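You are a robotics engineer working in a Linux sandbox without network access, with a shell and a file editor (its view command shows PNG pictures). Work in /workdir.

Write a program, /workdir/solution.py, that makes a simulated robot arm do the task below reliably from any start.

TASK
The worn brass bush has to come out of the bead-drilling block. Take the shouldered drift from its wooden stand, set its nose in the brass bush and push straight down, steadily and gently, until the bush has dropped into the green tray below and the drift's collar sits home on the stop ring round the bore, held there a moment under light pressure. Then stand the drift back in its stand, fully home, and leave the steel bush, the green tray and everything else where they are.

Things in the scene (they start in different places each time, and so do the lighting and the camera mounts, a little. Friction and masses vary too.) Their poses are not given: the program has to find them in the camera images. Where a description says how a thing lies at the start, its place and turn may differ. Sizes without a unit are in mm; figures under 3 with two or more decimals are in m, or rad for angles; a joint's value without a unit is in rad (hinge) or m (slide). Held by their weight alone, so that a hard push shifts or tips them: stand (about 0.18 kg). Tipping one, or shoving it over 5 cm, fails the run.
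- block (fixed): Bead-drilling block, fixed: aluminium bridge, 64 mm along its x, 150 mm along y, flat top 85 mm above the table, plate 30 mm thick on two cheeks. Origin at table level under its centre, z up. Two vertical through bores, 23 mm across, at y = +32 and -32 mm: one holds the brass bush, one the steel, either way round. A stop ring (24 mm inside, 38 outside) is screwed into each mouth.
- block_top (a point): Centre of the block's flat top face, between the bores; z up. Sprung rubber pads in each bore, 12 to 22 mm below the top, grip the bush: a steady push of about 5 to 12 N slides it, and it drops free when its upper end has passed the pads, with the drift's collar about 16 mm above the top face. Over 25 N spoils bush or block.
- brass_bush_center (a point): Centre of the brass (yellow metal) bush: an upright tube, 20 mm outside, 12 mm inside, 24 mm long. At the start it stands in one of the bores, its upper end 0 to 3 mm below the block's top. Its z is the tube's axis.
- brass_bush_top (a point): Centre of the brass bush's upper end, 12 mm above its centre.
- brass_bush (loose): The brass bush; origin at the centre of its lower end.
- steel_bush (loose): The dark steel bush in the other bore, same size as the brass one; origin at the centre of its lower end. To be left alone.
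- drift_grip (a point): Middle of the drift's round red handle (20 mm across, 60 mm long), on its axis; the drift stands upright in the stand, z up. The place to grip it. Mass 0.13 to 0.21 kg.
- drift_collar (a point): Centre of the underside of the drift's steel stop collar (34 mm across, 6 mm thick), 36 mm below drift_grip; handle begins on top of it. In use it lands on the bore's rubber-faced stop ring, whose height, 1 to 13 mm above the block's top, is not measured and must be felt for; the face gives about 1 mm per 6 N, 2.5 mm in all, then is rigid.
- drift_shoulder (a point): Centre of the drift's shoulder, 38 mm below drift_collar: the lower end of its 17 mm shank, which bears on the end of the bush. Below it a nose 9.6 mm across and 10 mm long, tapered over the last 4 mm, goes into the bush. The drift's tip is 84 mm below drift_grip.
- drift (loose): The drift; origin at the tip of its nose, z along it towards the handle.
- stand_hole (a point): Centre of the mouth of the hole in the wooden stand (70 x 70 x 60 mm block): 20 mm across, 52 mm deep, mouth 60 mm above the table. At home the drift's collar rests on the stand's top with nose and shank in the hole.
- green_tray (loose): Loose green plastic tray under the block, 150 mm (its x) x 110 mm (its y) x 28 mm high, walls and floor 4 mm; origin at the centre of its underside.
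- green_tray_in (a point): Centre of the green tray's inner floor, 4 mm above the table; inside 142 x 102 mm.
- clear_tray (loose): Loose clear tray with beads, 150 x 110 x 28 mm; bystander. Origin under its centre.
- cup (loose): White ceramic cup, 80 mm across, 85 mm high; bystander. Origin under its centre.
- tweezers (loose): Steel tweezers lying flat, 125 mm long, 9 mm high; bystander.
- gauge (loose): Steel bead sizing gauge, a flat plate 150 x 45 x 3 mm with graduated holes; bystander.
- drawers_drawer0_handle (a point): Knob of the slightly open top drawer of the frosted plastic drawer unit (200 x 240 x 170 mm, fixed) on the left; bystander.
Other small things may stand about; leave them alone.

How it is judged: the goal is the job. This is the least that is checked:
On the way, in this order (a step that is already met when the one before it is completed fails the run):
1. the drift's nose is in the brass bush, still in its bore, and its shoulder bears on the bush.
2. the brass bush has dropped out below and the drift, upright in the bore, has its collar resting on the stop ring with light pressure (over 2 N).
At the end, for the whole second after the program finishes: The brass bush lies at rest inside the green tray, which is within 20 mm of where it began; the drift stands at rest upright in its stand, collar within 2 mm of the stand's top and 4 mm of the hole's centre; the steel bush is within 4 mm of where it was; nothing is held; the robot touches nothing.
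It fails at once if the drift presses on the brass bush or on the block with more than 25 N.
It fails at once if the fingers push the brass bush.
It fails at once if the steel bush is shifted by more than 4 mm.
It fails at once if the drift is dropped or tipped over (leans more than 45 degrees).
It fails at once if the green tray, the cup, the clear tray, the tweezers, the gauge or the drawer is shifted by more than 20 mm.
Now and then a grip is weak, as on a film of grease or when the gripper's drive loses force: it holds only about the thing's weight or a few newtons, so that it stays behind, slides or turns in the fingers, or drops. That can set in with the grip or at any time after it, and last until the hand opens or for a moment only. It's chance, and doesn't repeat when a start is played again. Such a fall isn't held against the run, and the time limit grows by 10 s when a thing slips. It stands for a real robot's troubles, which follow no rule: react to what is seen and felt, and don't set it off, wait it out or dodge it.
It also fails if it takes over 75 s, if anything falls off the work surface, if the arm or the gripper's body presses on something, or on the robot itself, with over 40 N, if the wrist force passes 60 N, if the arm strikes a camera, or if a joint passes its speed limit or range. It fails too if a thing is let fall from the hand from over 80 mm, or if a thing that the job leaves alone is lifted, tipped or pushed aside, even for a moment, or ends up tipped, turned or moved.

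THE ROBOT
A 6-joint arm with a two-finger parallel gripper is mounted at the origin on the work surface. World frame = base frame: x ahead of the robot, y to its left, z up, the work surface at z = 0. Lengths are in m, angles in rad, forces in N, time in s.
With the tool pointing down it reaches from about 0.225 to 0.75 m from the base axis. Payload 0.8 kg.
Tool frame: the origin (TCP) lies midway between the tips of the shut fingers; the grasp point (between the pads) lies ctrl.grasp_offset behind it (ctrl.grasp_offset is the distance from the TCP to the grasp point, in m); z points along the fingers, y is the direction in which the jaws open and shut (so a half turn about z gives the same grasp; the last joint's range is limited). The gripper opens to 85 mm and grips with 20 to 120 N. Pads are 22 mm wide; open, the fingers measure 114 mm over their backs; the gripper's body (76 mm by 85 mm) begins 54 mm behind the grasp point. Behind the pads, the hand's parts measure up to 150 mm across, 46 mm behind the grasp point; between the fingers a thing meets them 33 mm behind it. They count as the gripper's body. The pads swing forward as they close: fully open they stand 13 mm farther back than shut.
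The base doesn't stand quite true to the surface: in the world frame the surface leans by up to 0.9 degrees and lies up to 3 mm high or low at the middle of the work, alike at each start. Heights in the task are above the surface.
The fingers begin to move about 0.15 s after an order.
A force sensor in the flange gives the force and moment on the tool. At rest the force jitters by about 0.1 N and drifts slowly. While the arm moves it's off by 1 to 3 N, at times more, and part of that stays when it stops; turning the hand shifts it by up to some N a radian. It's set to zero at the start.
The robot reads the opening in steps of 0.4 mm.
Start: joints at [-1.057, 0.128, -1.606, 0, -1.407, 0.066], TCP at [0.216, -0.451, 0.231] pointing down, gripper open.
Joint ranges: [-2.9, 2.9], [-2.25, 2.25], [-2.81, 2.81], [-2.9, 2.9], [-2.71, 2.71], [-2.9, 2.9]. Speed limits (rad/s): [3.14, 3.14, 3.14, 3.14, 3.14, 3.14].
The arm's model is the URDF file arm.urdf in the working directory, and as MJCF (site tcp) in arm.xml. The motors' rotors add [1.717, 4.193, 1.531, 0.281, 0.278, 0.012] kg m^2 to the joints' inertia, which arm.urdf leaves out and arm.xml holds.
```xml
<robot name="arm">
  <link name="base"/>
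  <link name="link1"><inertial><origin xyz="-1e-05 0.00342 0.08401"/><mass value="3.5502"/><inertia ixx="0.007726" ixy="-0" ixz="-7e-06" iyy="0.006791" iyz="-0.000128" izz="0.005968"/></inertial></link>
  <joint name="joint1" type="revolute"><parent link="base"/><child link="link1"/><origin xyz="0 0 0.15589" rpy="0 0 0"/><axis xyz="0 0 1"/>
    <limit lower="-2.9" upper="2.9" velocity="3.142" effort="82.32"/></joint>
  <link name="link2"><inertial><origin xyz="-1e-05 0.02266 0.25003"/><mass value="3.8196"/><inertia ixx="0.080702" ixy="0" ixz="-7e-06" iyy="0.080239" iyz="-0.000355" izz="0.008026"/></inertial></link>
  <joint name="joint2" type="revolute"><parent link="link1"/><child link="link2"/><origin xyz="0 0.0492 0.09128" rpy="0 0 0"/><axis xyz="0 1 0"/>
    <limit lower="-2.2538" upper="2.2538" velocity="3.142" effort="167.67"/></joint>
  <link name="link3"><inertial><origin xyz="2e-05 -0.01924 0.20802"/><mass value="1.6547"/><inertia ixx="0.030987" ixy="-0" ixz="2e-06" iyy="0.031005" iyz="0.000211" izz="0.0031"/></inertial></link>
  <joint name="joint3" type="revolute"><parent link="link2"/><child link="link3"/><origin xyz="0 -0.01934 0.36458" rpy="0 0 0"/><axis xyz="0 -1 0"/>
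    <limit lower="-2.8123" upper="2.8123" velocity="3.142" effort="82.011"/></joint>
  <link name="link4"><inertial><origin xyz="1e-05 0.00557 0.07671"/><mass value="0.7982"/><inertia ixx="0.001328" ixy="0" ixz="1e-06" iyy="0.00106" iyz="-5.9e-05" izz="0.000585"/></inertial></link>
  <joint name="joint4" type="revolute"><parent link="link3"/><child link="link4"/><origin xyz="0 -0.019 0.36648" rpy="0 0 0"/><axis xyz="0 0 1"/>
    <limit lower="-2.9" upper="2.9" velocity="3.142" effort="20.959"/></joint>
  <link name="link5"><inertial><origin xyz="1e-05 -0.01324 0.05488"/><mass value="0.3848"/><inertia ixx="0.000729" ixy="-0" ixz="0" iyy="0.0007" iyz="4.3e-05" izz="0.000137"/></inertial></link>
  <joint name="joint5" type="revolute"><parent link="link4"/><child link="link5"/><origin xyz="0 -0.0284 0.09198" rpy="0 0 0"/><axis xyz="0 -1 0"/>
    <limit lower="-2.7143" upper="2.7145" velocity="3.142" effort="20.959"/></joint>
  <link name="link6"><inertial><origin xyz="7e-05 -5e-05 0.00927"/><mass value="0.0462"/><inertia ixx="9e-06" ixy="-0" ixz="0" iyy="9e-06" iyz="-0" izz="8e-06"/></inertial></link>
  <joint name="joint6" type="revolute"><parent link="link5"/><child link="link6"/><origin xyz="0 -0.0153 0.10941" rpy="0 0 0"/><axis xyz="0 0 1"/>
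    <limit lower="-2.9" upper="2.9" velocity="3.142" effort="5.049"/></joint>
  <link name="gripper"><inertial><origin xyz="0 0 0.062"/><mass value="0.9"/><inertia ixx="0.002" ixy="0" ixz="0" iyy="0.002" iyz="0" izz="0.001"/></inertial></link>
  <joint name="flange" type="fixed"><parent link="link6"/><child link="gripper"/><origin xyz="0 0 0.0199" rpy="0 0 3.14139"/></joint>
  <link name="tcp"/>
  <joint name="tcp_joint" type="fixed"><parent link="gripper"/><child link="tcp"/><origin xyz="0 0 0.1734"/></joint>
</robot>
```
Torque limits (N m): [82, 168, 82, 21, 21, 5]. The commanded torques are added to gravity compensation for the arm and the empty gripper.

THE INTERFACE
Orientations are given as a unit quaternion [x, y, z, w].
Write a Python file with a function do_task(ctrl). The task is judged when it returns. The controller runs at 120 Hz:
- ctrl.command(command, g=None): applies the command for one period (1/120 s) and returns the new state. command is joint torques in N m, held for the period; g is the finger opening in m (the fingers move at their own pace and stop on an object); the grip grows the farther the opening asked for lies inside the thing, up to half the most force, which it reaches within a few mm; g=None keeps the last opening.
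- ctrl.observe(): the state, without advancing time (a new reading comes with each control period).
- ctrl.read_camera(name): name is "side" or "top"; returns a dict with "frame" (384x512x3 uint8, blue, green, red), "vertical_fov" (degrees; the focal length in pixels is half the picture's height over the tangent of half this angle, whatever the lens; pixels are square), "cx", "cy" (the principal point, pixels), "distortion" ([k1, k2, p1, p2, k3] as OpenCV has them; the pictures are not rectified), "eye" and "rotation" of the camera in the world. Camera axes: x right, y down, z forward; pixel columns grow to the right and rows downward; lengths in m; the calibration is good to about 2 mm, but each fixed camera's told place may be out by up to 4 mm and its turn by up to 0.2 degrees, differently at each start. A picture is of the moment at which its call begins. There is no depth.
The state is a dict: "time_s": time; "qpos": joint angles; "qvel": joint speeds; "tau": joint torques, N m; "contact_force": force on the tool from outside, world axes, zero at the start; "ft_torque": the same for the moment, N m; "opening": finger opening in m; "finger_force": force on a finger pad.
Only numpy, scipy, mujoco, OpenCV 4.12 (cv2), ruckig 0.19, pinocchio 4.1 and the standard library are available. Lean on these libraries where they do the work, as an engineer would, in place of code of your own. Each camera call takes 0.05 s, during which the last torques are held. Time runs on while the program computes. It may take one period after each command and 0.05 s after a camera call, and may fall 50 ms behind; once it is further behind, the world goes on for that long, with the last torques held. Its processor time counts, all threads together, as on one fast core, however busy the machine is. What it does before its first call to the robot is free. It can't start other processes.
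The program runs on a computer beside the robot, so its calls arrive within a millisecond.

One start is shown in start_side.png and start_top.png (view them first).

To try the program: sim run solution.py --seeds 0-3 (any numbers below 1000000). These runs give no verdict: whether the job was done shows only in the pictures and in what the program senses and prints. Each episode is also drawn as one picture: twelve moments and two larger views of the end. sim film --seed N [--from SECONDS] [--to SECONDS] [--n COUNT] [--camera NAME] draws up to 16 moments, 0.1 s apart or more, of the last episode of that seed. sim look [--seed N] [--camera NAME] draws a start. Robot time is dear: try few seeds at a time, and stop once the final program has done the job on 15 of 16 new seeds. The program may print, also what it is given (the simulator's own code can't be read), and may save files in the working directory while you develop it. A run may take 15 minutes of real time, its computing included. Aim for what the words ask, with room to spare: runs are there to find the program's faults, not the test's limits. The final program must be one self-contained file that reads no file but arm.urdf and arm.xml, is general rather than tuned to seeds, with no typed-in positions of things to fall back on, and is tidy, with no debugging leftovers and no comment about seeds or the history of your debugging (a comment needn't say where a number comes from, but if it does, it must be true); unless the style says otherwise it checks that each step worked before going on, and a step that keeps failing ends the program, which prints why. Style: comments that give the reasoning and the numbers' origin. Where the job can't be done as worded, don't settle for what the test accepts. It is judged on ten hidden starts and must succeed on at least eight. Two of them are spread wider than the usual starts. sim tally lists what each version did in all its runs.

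View /workdir/start_side.png

View /workdir/start_top.png

```bash
cd /workdir; ls -la; cat arm.xml; sim --help; nproc
```

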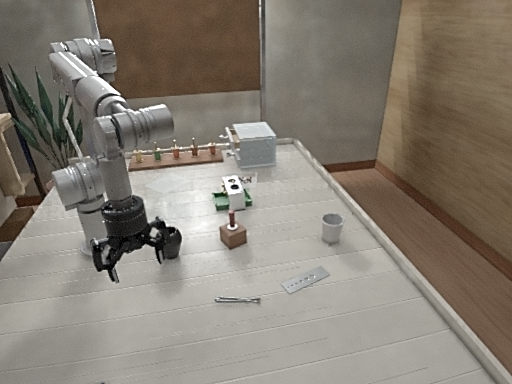

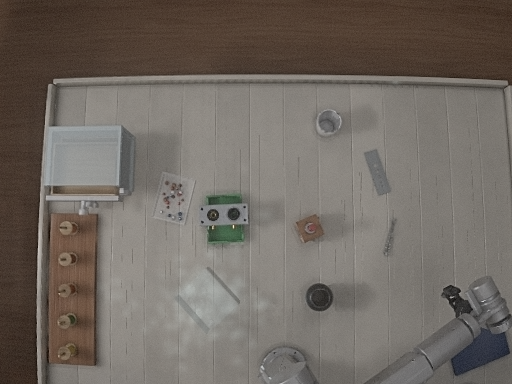

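```text
total 560
drwxr-xr-x  3 agent agent   4096 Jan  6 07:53 .
drwxr-xr-x 23 root  root    4096 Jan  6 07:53 ..
-rw-r--r--  1 agent agent   3029 Jan  1  1970 arm.urdf
-rw-r--r--  1 agent agent   2066 Jan  1  1970 arm.xml
drwxr-xr-x  2 agent agent   4096 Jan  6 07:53 pics
-rw-r--r--  1 agent agent 282804 Jan  1  1970 start_side.png
-rw-r--r--  1 agent agent 264096 Jan  1  1970 start_top.png
<mujoco model="arm">
  <compiler angle="radian" eulerseq="XYZ"/>
  <worldbody>
    <body name="link1" pos="0 0 0.15589" euler="0 0 0">
      <joint name="joint1" axis="0 0 1" range="-2.9 2.9" armature="1.72"/>
      <inertial pos="-1e-05 0.00342 0.08401" mass="3.5502" fullinertia="0.007726 0.006791 0.005968 -0 -7e-06 -0.000128"/>
      <body name="link2" pos="0 0.0492 0.09128" euler="0 0 0">
        <joint name="joint2" axis="0 1 0" range="-2.2538 2.2538" armature="4.19"/>
        <inertial pos="-1e-05 0.02266 0.25003" mass="3.8196" fullinertia="0.080702 0.080239 0.008026 0 -7e-06 -0.000355"/>
        <body name="link3" pos="0 -0.01934 0.36458" euler="0 0 0">
          <joint name="joint3" axis="0 -1 0" range="-2.8123 2.8123" armature="1.53"/>
          <inertial pos="2e-05 -0.01924 0.20802" mass="1.6547" fullinertia="0.030987 0.031005 0.0031 -0 2e-06 0.000211"/>
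          <body name="link4" pos="0 -0.019 0.36648" euler="0 0 0">
            <joint name="joint4" axis="0 0 1" range="-2.9 2.9" armature="0.281"/>
            <inertial pos="1e-05 0.00557 0.07671" mass="0.7982" fullinertia="0.001328 0.00106 0.000585 0 1e-06 -5.9e-05"/>
            <body name="link5" pos="0 -0.0284 0.09198" euler="0 0 0">
              <joint name="joint5" axis="0 -1 0" range="-2.7143 2.7145" armature="0.278"/>
              <inertial pos="1e-05 -0.01324 0.05488" mass="0.3848" fullinertia="0.000729 0.0007 0.000137 -0 0 4.3e-05"/>
              <body name="link6" pos="0 -0.0153 0.10941" euler="0 0 0">
                <joint name="joint6" axis="0 0 1" range="-2.9 2.9" armature="0.0121"/>
                <inertial pos="7e-05 -5e-05 0.00927" mass="0.0462" fullinertia="9e-06 9e-06 8e-06 -0 0 -0"/>
                <body name="gripper" pos="0 0 0.0199" euler="0 0 3.14139">
                  <inertial pos="0 0 0.062" mass="0.9" diaginertia="0.002 0.002 0.001"/>
                  <site name="tcp" pos="0 0 0.1734"/>
                </body>
              </body>
            </body>
          </body>
        </body>
      </body>
    </body>
  </worldbody>
</mujoco>usage: sim [-h] {run,look,film,tally} ...

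positional arguments:
  {run,look,film,tally}

options:
  -h, --help            show this help message and exit
4
```

```bash
cd /workdir; sim run --help; sim look --help; sim film --help; sim tally; ls pics
python3 -c "
import cv2
for n,(x0,y0,x1,y1) in (('top',(180,170,340,270)),('side',(190,160,290,260))):
    im=cv2.imread(f'start_{n}.png')[y0:y1,x0:x1]
    cv2.imwrite(f'/tmp/z_{n}.png',cv2.resize(im,None,fx=8,fy=8,interpolation=cv2.INTER_CUBIC))
"
```

View /tmp/z_top.png

View /tmp/z_side.png

```text
usage: sim run [-h] [--seeds SEEDS] [--film] program

positional arguments:
  program

options:
  -h, --help     show this help message and exit
  --seeds SEEDS
  --film
usage: sim look [-h] [--seed SEED] [--camera CAMERA]

options:
  -h, --help       show this help message and exit
  --seed SEED
  --camera CAMERA
usage: sim film [-h] [--seed SEED] [--from START] [--to STOP] [--n N]
                [--camera CAMERA]

options:
  -h, --help       show this help message and exit
  --seed SEED
  --from START
  --to STOP
  --n N
  --camera CAMERA
no runs yet
```

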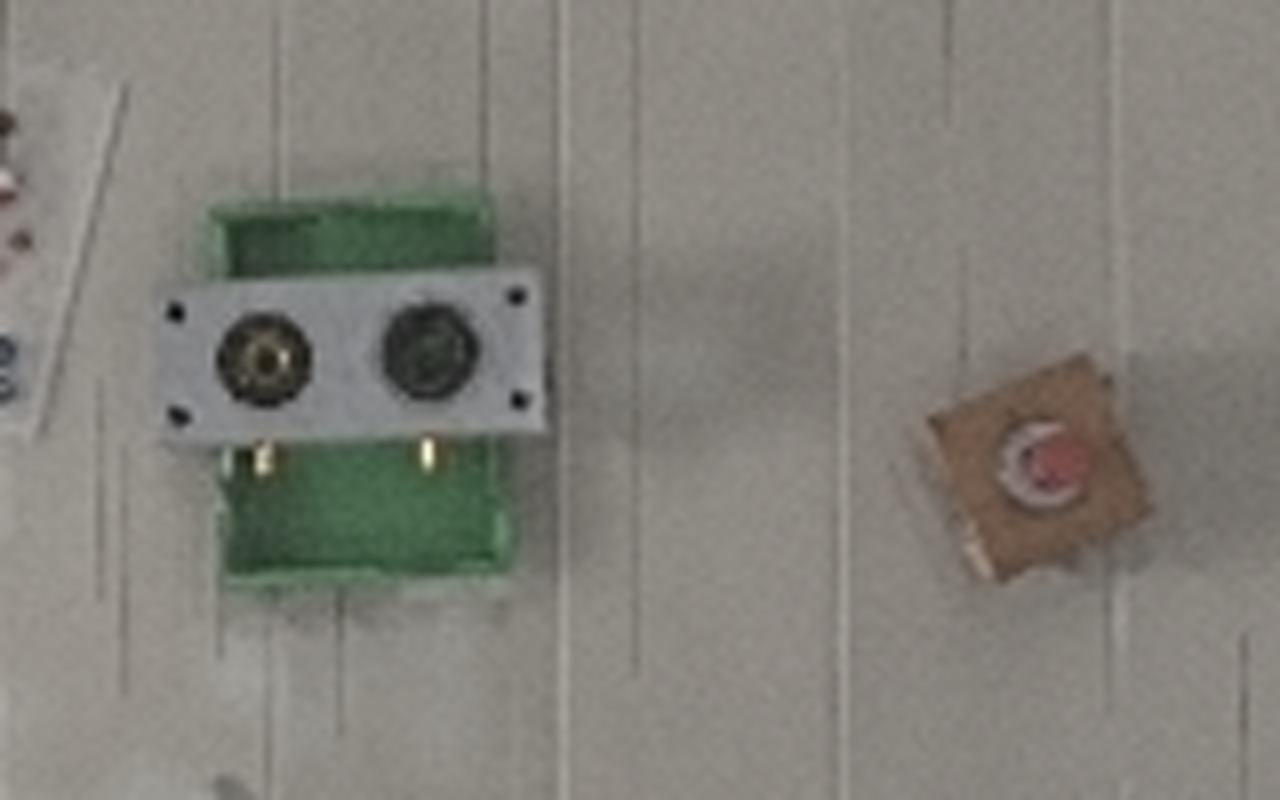

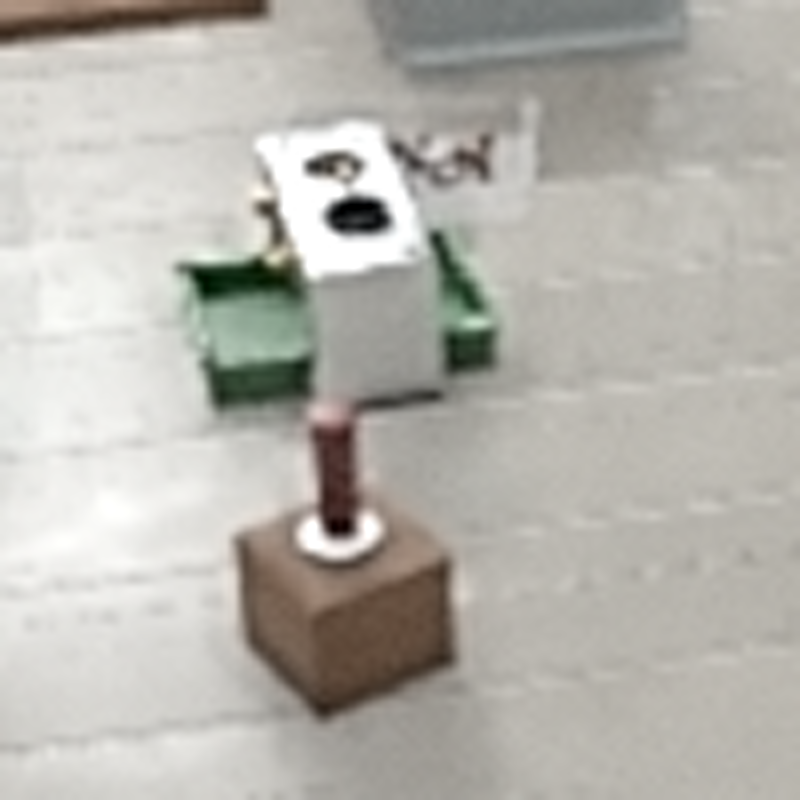

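```bash
cd /workdir; mkdir -p dev; cat > dev/cap.py <<'E'
import numpy as np, pickle, time
def do_task(ctrl):
    s=ctrl.observe(); print(s, ctrl.grasp_offset)
    out={}
    for n in ('top','side'):
        out[n]=[ctrl.read_camera(n) for i in range(4)]
        print({k:v for k,v in out[n][0].items() if k!='frame'})
    print(ctrl.observe())
    pickle.dump(out,open('dev/cap_%d.pkl'%int(time.time()*1000),'wb'))
E
time sim run dev/cap.py --seeds 0-3; ls dev pics; for s in 4 5; do sim look --seed $s; done
```

```text
seed 0: ran (1.7 s)
  peaks (forces smoothed over 0.04 s; joint_speed as a share of its limit): {'wrist_N': 0.02, 'joint_speed': 0.0}
  printed:
    {'time_s': 0.0, 'qpos': array([-1.05730714e+00,  1.28608084e-01, -1.60726974e+00,  1.47946494e-04,
           -1.40698494e+00,  6.58563604e-02]), 'qvel': array([ 5.71699622e-04, -3.30441541e-04, -1.15441219e-03, -4.77662677e-04,
           -9.50603601e-04, -3.69604913e-05]), 'tau': array([-1.26938606e-01, -1.56646621e+01,  1.26757340e+01, -5.61889826e-01,
           -2.54057675e-02,  1.12037370e-02]), 'contact_force': array([0., 0., 0.]), 'ft_torque': array([-7.62501714e-05, -1.07286427e-03,  6.48986756e-04]), 'finger_force': 0.0, 'opening': 0.085272} 0.0187
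    {'vertical_fov': 44.56653925244677, 'cx': 255.34772730174373, 'cy': 183.73367628786824, 'distortion': array([-0.17418765,  0.        ,  0.        ,  0.        ,  0.        ]), 'eye': array([0.38132188, 0.08984916, 1.51913224]), 'rotation': array([-0.70335351,  0.70744344, -0.04989393,  0.04825162])}
    {'vertical_fov': 62.15138723011218, 'cx': 258.0624399770898, 'cy': 193.18338215714363, 'distortion': array([-0.06720289,  0.        ,  0.        ,  0.        ,  0.        ]), 'eye': array([ 0.3745794 , -0.9771958 ,  0.68044821]), 'rotation': array([ 0.85421644, -0.07196404,  0.05625552, -0.5118308 ])}
    {'time_s': 0.4, 'qpos': array([-1.05728853e+00,  1.28639375e-01, -1.60731862e+00,  1.15939495e-04,
           -1.40699669e+00,  6.58961419e-02]), 'qvel': array([-1.14418491e-04, -5.21905875e-04, -5.48566919e-04,  9.30621397e-05,
            4.24915624e-04,  5.42417162e-04]), 'tau': array([-1.41508992e-01, -1.57109381e+01,  1.26497610e+01, -5.58489116e-01,
           -5.24139584e-02,  9.06231502e-03]), 'contact_force': array([0.10321976, 0.07526619, 0.11203045]), 'ft_torque': array([-0.00600472, -0.02417676,  0.00594122]), 'finger_force': 0.0, 'opening': 0.085272}
seed 1: ran (1.7 s)
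  peaks (forces smoothed over 0.04 s; joint_speed as a share of its limit): {'wrist_N': 0.02, 'joint_speed': 0.0}
  printed:
    {'time_s': 0.0, 'qpos': array([-1.05728682e+00,  1.28626705e-01, -1.60729808e+00,  1.27721598e-04,
           -1.40697920e+00,  6.59101041e-02]), 'qvel': array([-2.14464747e-04,  2.23749510e-04, -9.86736887e-04, -5.18274318e-05,
            1.23704644e-03,  9.54998403e-04]), 'tau': array([-1.20879545e-01, -1.57013012e+01,  1.26895629e+01, -5.57740405e-01,
            5.46985916e-03,  2.60467795e-02]), 'contact_force': array([0., 0., 0.]), 'ft_torque': array([0.01243511, 0.00828959, 0.00468569]), 'finger_force': 0.0, 'opening': 0.085272} 0.0187
    {'vertical_fov': 44.56653925244677, 'cx': 255.34772730174373, 'cy': 183.73367628786824, 'distortion': array([-0.17418765,  0.        ,  0.        ,  0.        ,  0.        ]), 'eye': array([0.36600059, 0.09968222, 1.54157847]), 'rotation': array([-0.69805144,  0.7123306 , -0.05113162,  0.05191199])}
    {'vertical_fov': 62.15138723011218, 'cx': 258.0624399770898, 'cy': 193.18338215714363, 'distortion': array([-0.06720289,  0.        ,  0.        ,  0.        ,  0.        ]), 'eye': array([ 0.37390879, -0.96264926,  0.69460879]), 'rotation': array([ 0.85595582, -0.08764383,  0.04552417, -0.50752905])}
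    {'time_s': 0.4, 'qpos': array([-1.05731171e+00,  1.28628789e-01, -1.60729938e+00,  1.44230830e-04,
           -1.40701416e+00,  6.59071383e-02]), 'qvel': array([-0.00020373, -0.00055653, -0.00190389,  0.00059711, -0.00062064,
           -0.00077298]), 'tau': array([ -0.18264098, -15.76925025,  12.65054446,  -0.53905318,
            -0.01992306,  -0.01848225]), 'contact_force': array([ 0.21316837,  0.03343761, -0.06371332]), 'ft_torque': array([-0.0022639 ,  0.0057604 , -0.00250784]), 'finger_force': 0.0, 'opening': 0.085272}
seed 2: ran (1.7 s)
  peaks (forces smoothed over 0.04 s; joint_speed as a share of its limit): {'wrist_N': 0.02, 'joint_speed': 0.0}
  printed:
    {'time_s': 0.0, 'qpos': array([-1.05725947e+00,  1.28627400e-01, -1.60728501e+00,  1.46051734e-04,
           -1.40700131e+00,  6.59264050e-02]), 'qvel': array([-0.00035623, -0.00048605,  0.00070701,  0.00040567,  0.00068619,
           -0.0008729 ]), 'tau': array([ -0.12683823, -15.72593044,  12.67464213,  -0.56244683,
            -0.02287046,  -0.0200993 ]), 'contact_force': array([0., 0., 0.]), 'ft_torque': array([-0.00019089,  0.00180655,  0.00136231]), 'finger_force': 0.0, 'opening': 0.085272} 0.0187
    {'vertical_fov': 44.56653925244677, 'cx': 255.34772730174373, 'cy': 183.73367628786824, 'distortion': array([-0.17418765,  0.        ,  0.        ,  0.        ,  0.        ]), 'eye': array([0.3756366 , 0.11759614, 1.54476476]), 'rotation': array([ 0.71096932, -0.69954311,  0.0579693 , -0.04244558])}
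    {'vertical_fov': 62.15138723011218, 'cx': 258.0624399770898, 'cy': 193.18338215714363, 'distortion': array([-0.06720289,  0.        ,  0.        ,  0.        ,  0.        ]), 'eye': array([ 0.36935515, -0.95993543,  0.71595326]), 'rotation': array([ 0.86233861, -0.07830348,  0.05908774, -0.49673869])}
    {'time_s': 0.4, 'qpos': array([-1.05730417e+00,  1.28632844e-01, -1.60726862e+00,  1.59587110e-04,
           -1.40697129e+00,  6.58910644e-02]), 'qvel': array([ 6.14606783e-04,  7.21263009e-04, -3.91569011e-04,  1.69852359e-04,
            7.33252894e-04,  6.11548907e-05]), 'tau': array([ -0.15884325, -15.73365422,  12.65415803,  -0.51766038,
            -0.03321016,   0.06291108]), 'contact_force': array([ 0.19114321, -0.14760951,  0.07023855]), 'ft_torque': array([-0.0004626 ,  0.01358448, -0.0128779 ]), 'finger_force': 0.0, 'opening': 0.085272}
seed 3: ran (1.7 s)
  peaks (forces smoothed over 0.04 s; joint_speed as a share of its limit): {'wrist_N': 0.02, 'joint_speed': 0.0}
  printed:
    {'time_s': 0.0, 'qpos': array([-1.05727918e+00,  1.28623744e-01, -1.60730530e+00,  1.43742674e-04,
           -1.40695186e+00,  6.58993980e-02]), 'qvel': array([-0.00054346,  0.00059136,  0.00010848,  0.00063197, -0.00022726,
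           -0.00060592]), 'tau': array([-1.50223741e-01, -1.57673100e+01,  1.26683474e+01, -5.31100019e-01,
           -9.68550566e-03, -3.97946774e-03]), 'contact_force': array([0., 0., 0.]), 'ft_torque': array([-0.00978947,  0.0015333 ,  0.00746276]), 'finger_force': 0.0, 'opening': 0.085272} 0.0187
    {'vertical_fov': 44.56653925244677, 'cx': 255.34772730174373, 'cy': 183.73367628786824, 'distortion': array([-0.17418765,  0.        ,  0.        ,  0.        ,  0.        ]), 'eye': array([0.38888081, 0.10067436, 1.5462784 ]), 'rotation': array([ 0.71394017, -0.69770263,  0.03946452, -0.04407973])}
    {'vertical_fov': 62.15138723011218, 'cx': 258.0624399770898, 'cy': 193.18338215714363, 'distortion': array([-0.06720289,  0.        ,  0.        ,  0.        ,  0.        ]), 'eye': array([ 0.35417543, -0.95525896,  0.67992392]), 'rotation': array([ 0.85452833, -0.07612823,  0.05846472, -0.51045832])}
    {'time_s': 0.4, 'qpos': array([-1.05730826e+00,  1.28631946e-01, -1.60731307e+00,  1.65818574e-04,
           -1.40698267e+00,  6.59097435e-02]), 'qvel': array([-3.04774106e-04,  2.17968805e-04,  7.57085741e-04,  8.82293211e-04,
            3.37094254e-05,  1.57195113e-04]), 'tau': array([-1.35999511e-01, -1.57409345e+01,  1.26424398e+01, -5.28776759e-01,
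           -1.61003019e-02, -2.81055405e-03]), 'contact_force': array([-0.0741444 , -0.14874096,  0.05703929]), 'ft_torque': array([-0.00306594, -0.00085306, -0.00185584]), 'finger_force': 0.0, 'opening': 0.085272}
4 run
dev:
cap.py
cap_1799222056291.pkl
cap_1799222056497.pkl
cap_1799222056513.pkl
cap_1799222056520.pkl

pics:
picture: /workdir/pics/look_1.png
picture: /workdir/pics/look_2.png

real	0m5.599s
user	0m0.023s
sys	0m0.004s
```

```bash
cd /workdir; for s in $(seq 6 17); do sim look --seed $s; done; python3 -c "
import cv2,glob,pickle,numpy as np
print(cv2.imread('pics/look_1.png').shape)
rows=[]
for f in sorted(glob.glob('dev/cap_*.pkl')):
    d=pickle.load(open(f,'rb'))
    rows.append(np.hstack([d['top'][0]['frame'],d['side'][0]['frame']]))
    print(np.std([c['frame'] for c in d['top']],axis=0).mean())
cv2.imwrite('/tmp/a.png',np.vstack(rows))
"
```

View /tmp/a.png

View /workdir/pics/look_1.png

```text
picture: /workdir/pics/look_3.png
picture: /workdir/pics/look_4.png
picture: /workdir/pics/look_5.png
picture: /workdir/pics/look_6.png
picture: /workdir/pics/look_7.png
picture: /workdir/pics/look_8.png
picture: /workdir/pics/look_9.png
picture: /workdir/pics/look_10.png
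picture: /workdir/pics/look_11.png
picture: /workdir/pics/look_12.png
picture: /workdir/pics/look_13.png
picture: /workdir/pics/look_14.png
(384, 512, 3)
2.028783779329574
1.9651890666367946
2.2288178961385423
1.9463235322274466
```

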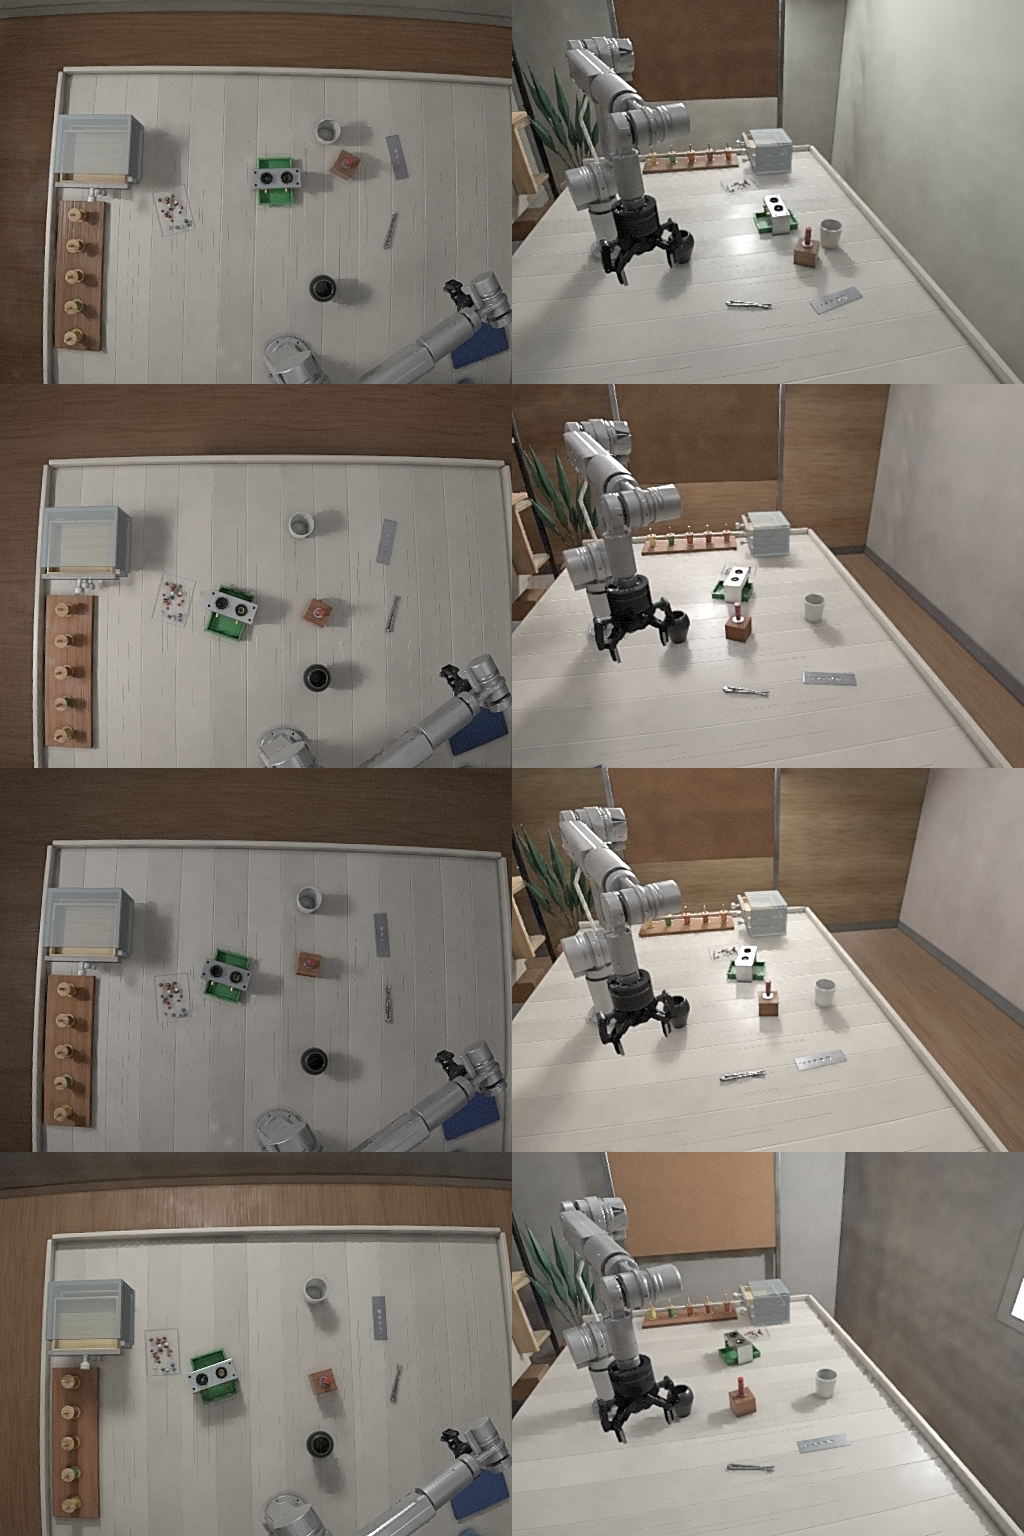

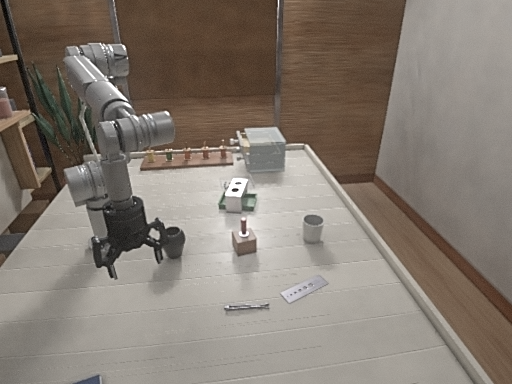

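```bash
cd /workdir; mkdir -p dev/looks; for s in $(seq 100 139); do for c in top side; do p=$(sim look --seed $s --camera $c | awk '{print $2}'); mv $p dev/looks/${c}_$s.png; done; done; python3 -c "
import cv2,glob,numpy as np
ims=[cv2.imread(f)[120:290,160:380] for f in sorted(glob.glob('dev/looks/top_*.png'))[:20]]
cv2.imwrite('/tmp/a.png',cv2.resize(np.vstack([np.hstack(ims[i*4:i*4+4]) for i in range(5)]),None,fx=2,fy=2,interpolation=cv2.INTER_CUBIC))
ims=[cv2.imread(f)[150:290,190:350] for f in sorted(glob.glob('dev/looks/side_*.png'))[:20]]
cv2.imwrite('/tmp/b.png',cv2.resize(np.vstack([np.hstack(ims[i*5:i*5+5]) for i in range(4)]),None,fx=2.4,fy=2.4,interpolation=cv2.INTER_CUBIC))
"
```

View /tmp/a.png

View /tmp/b.png

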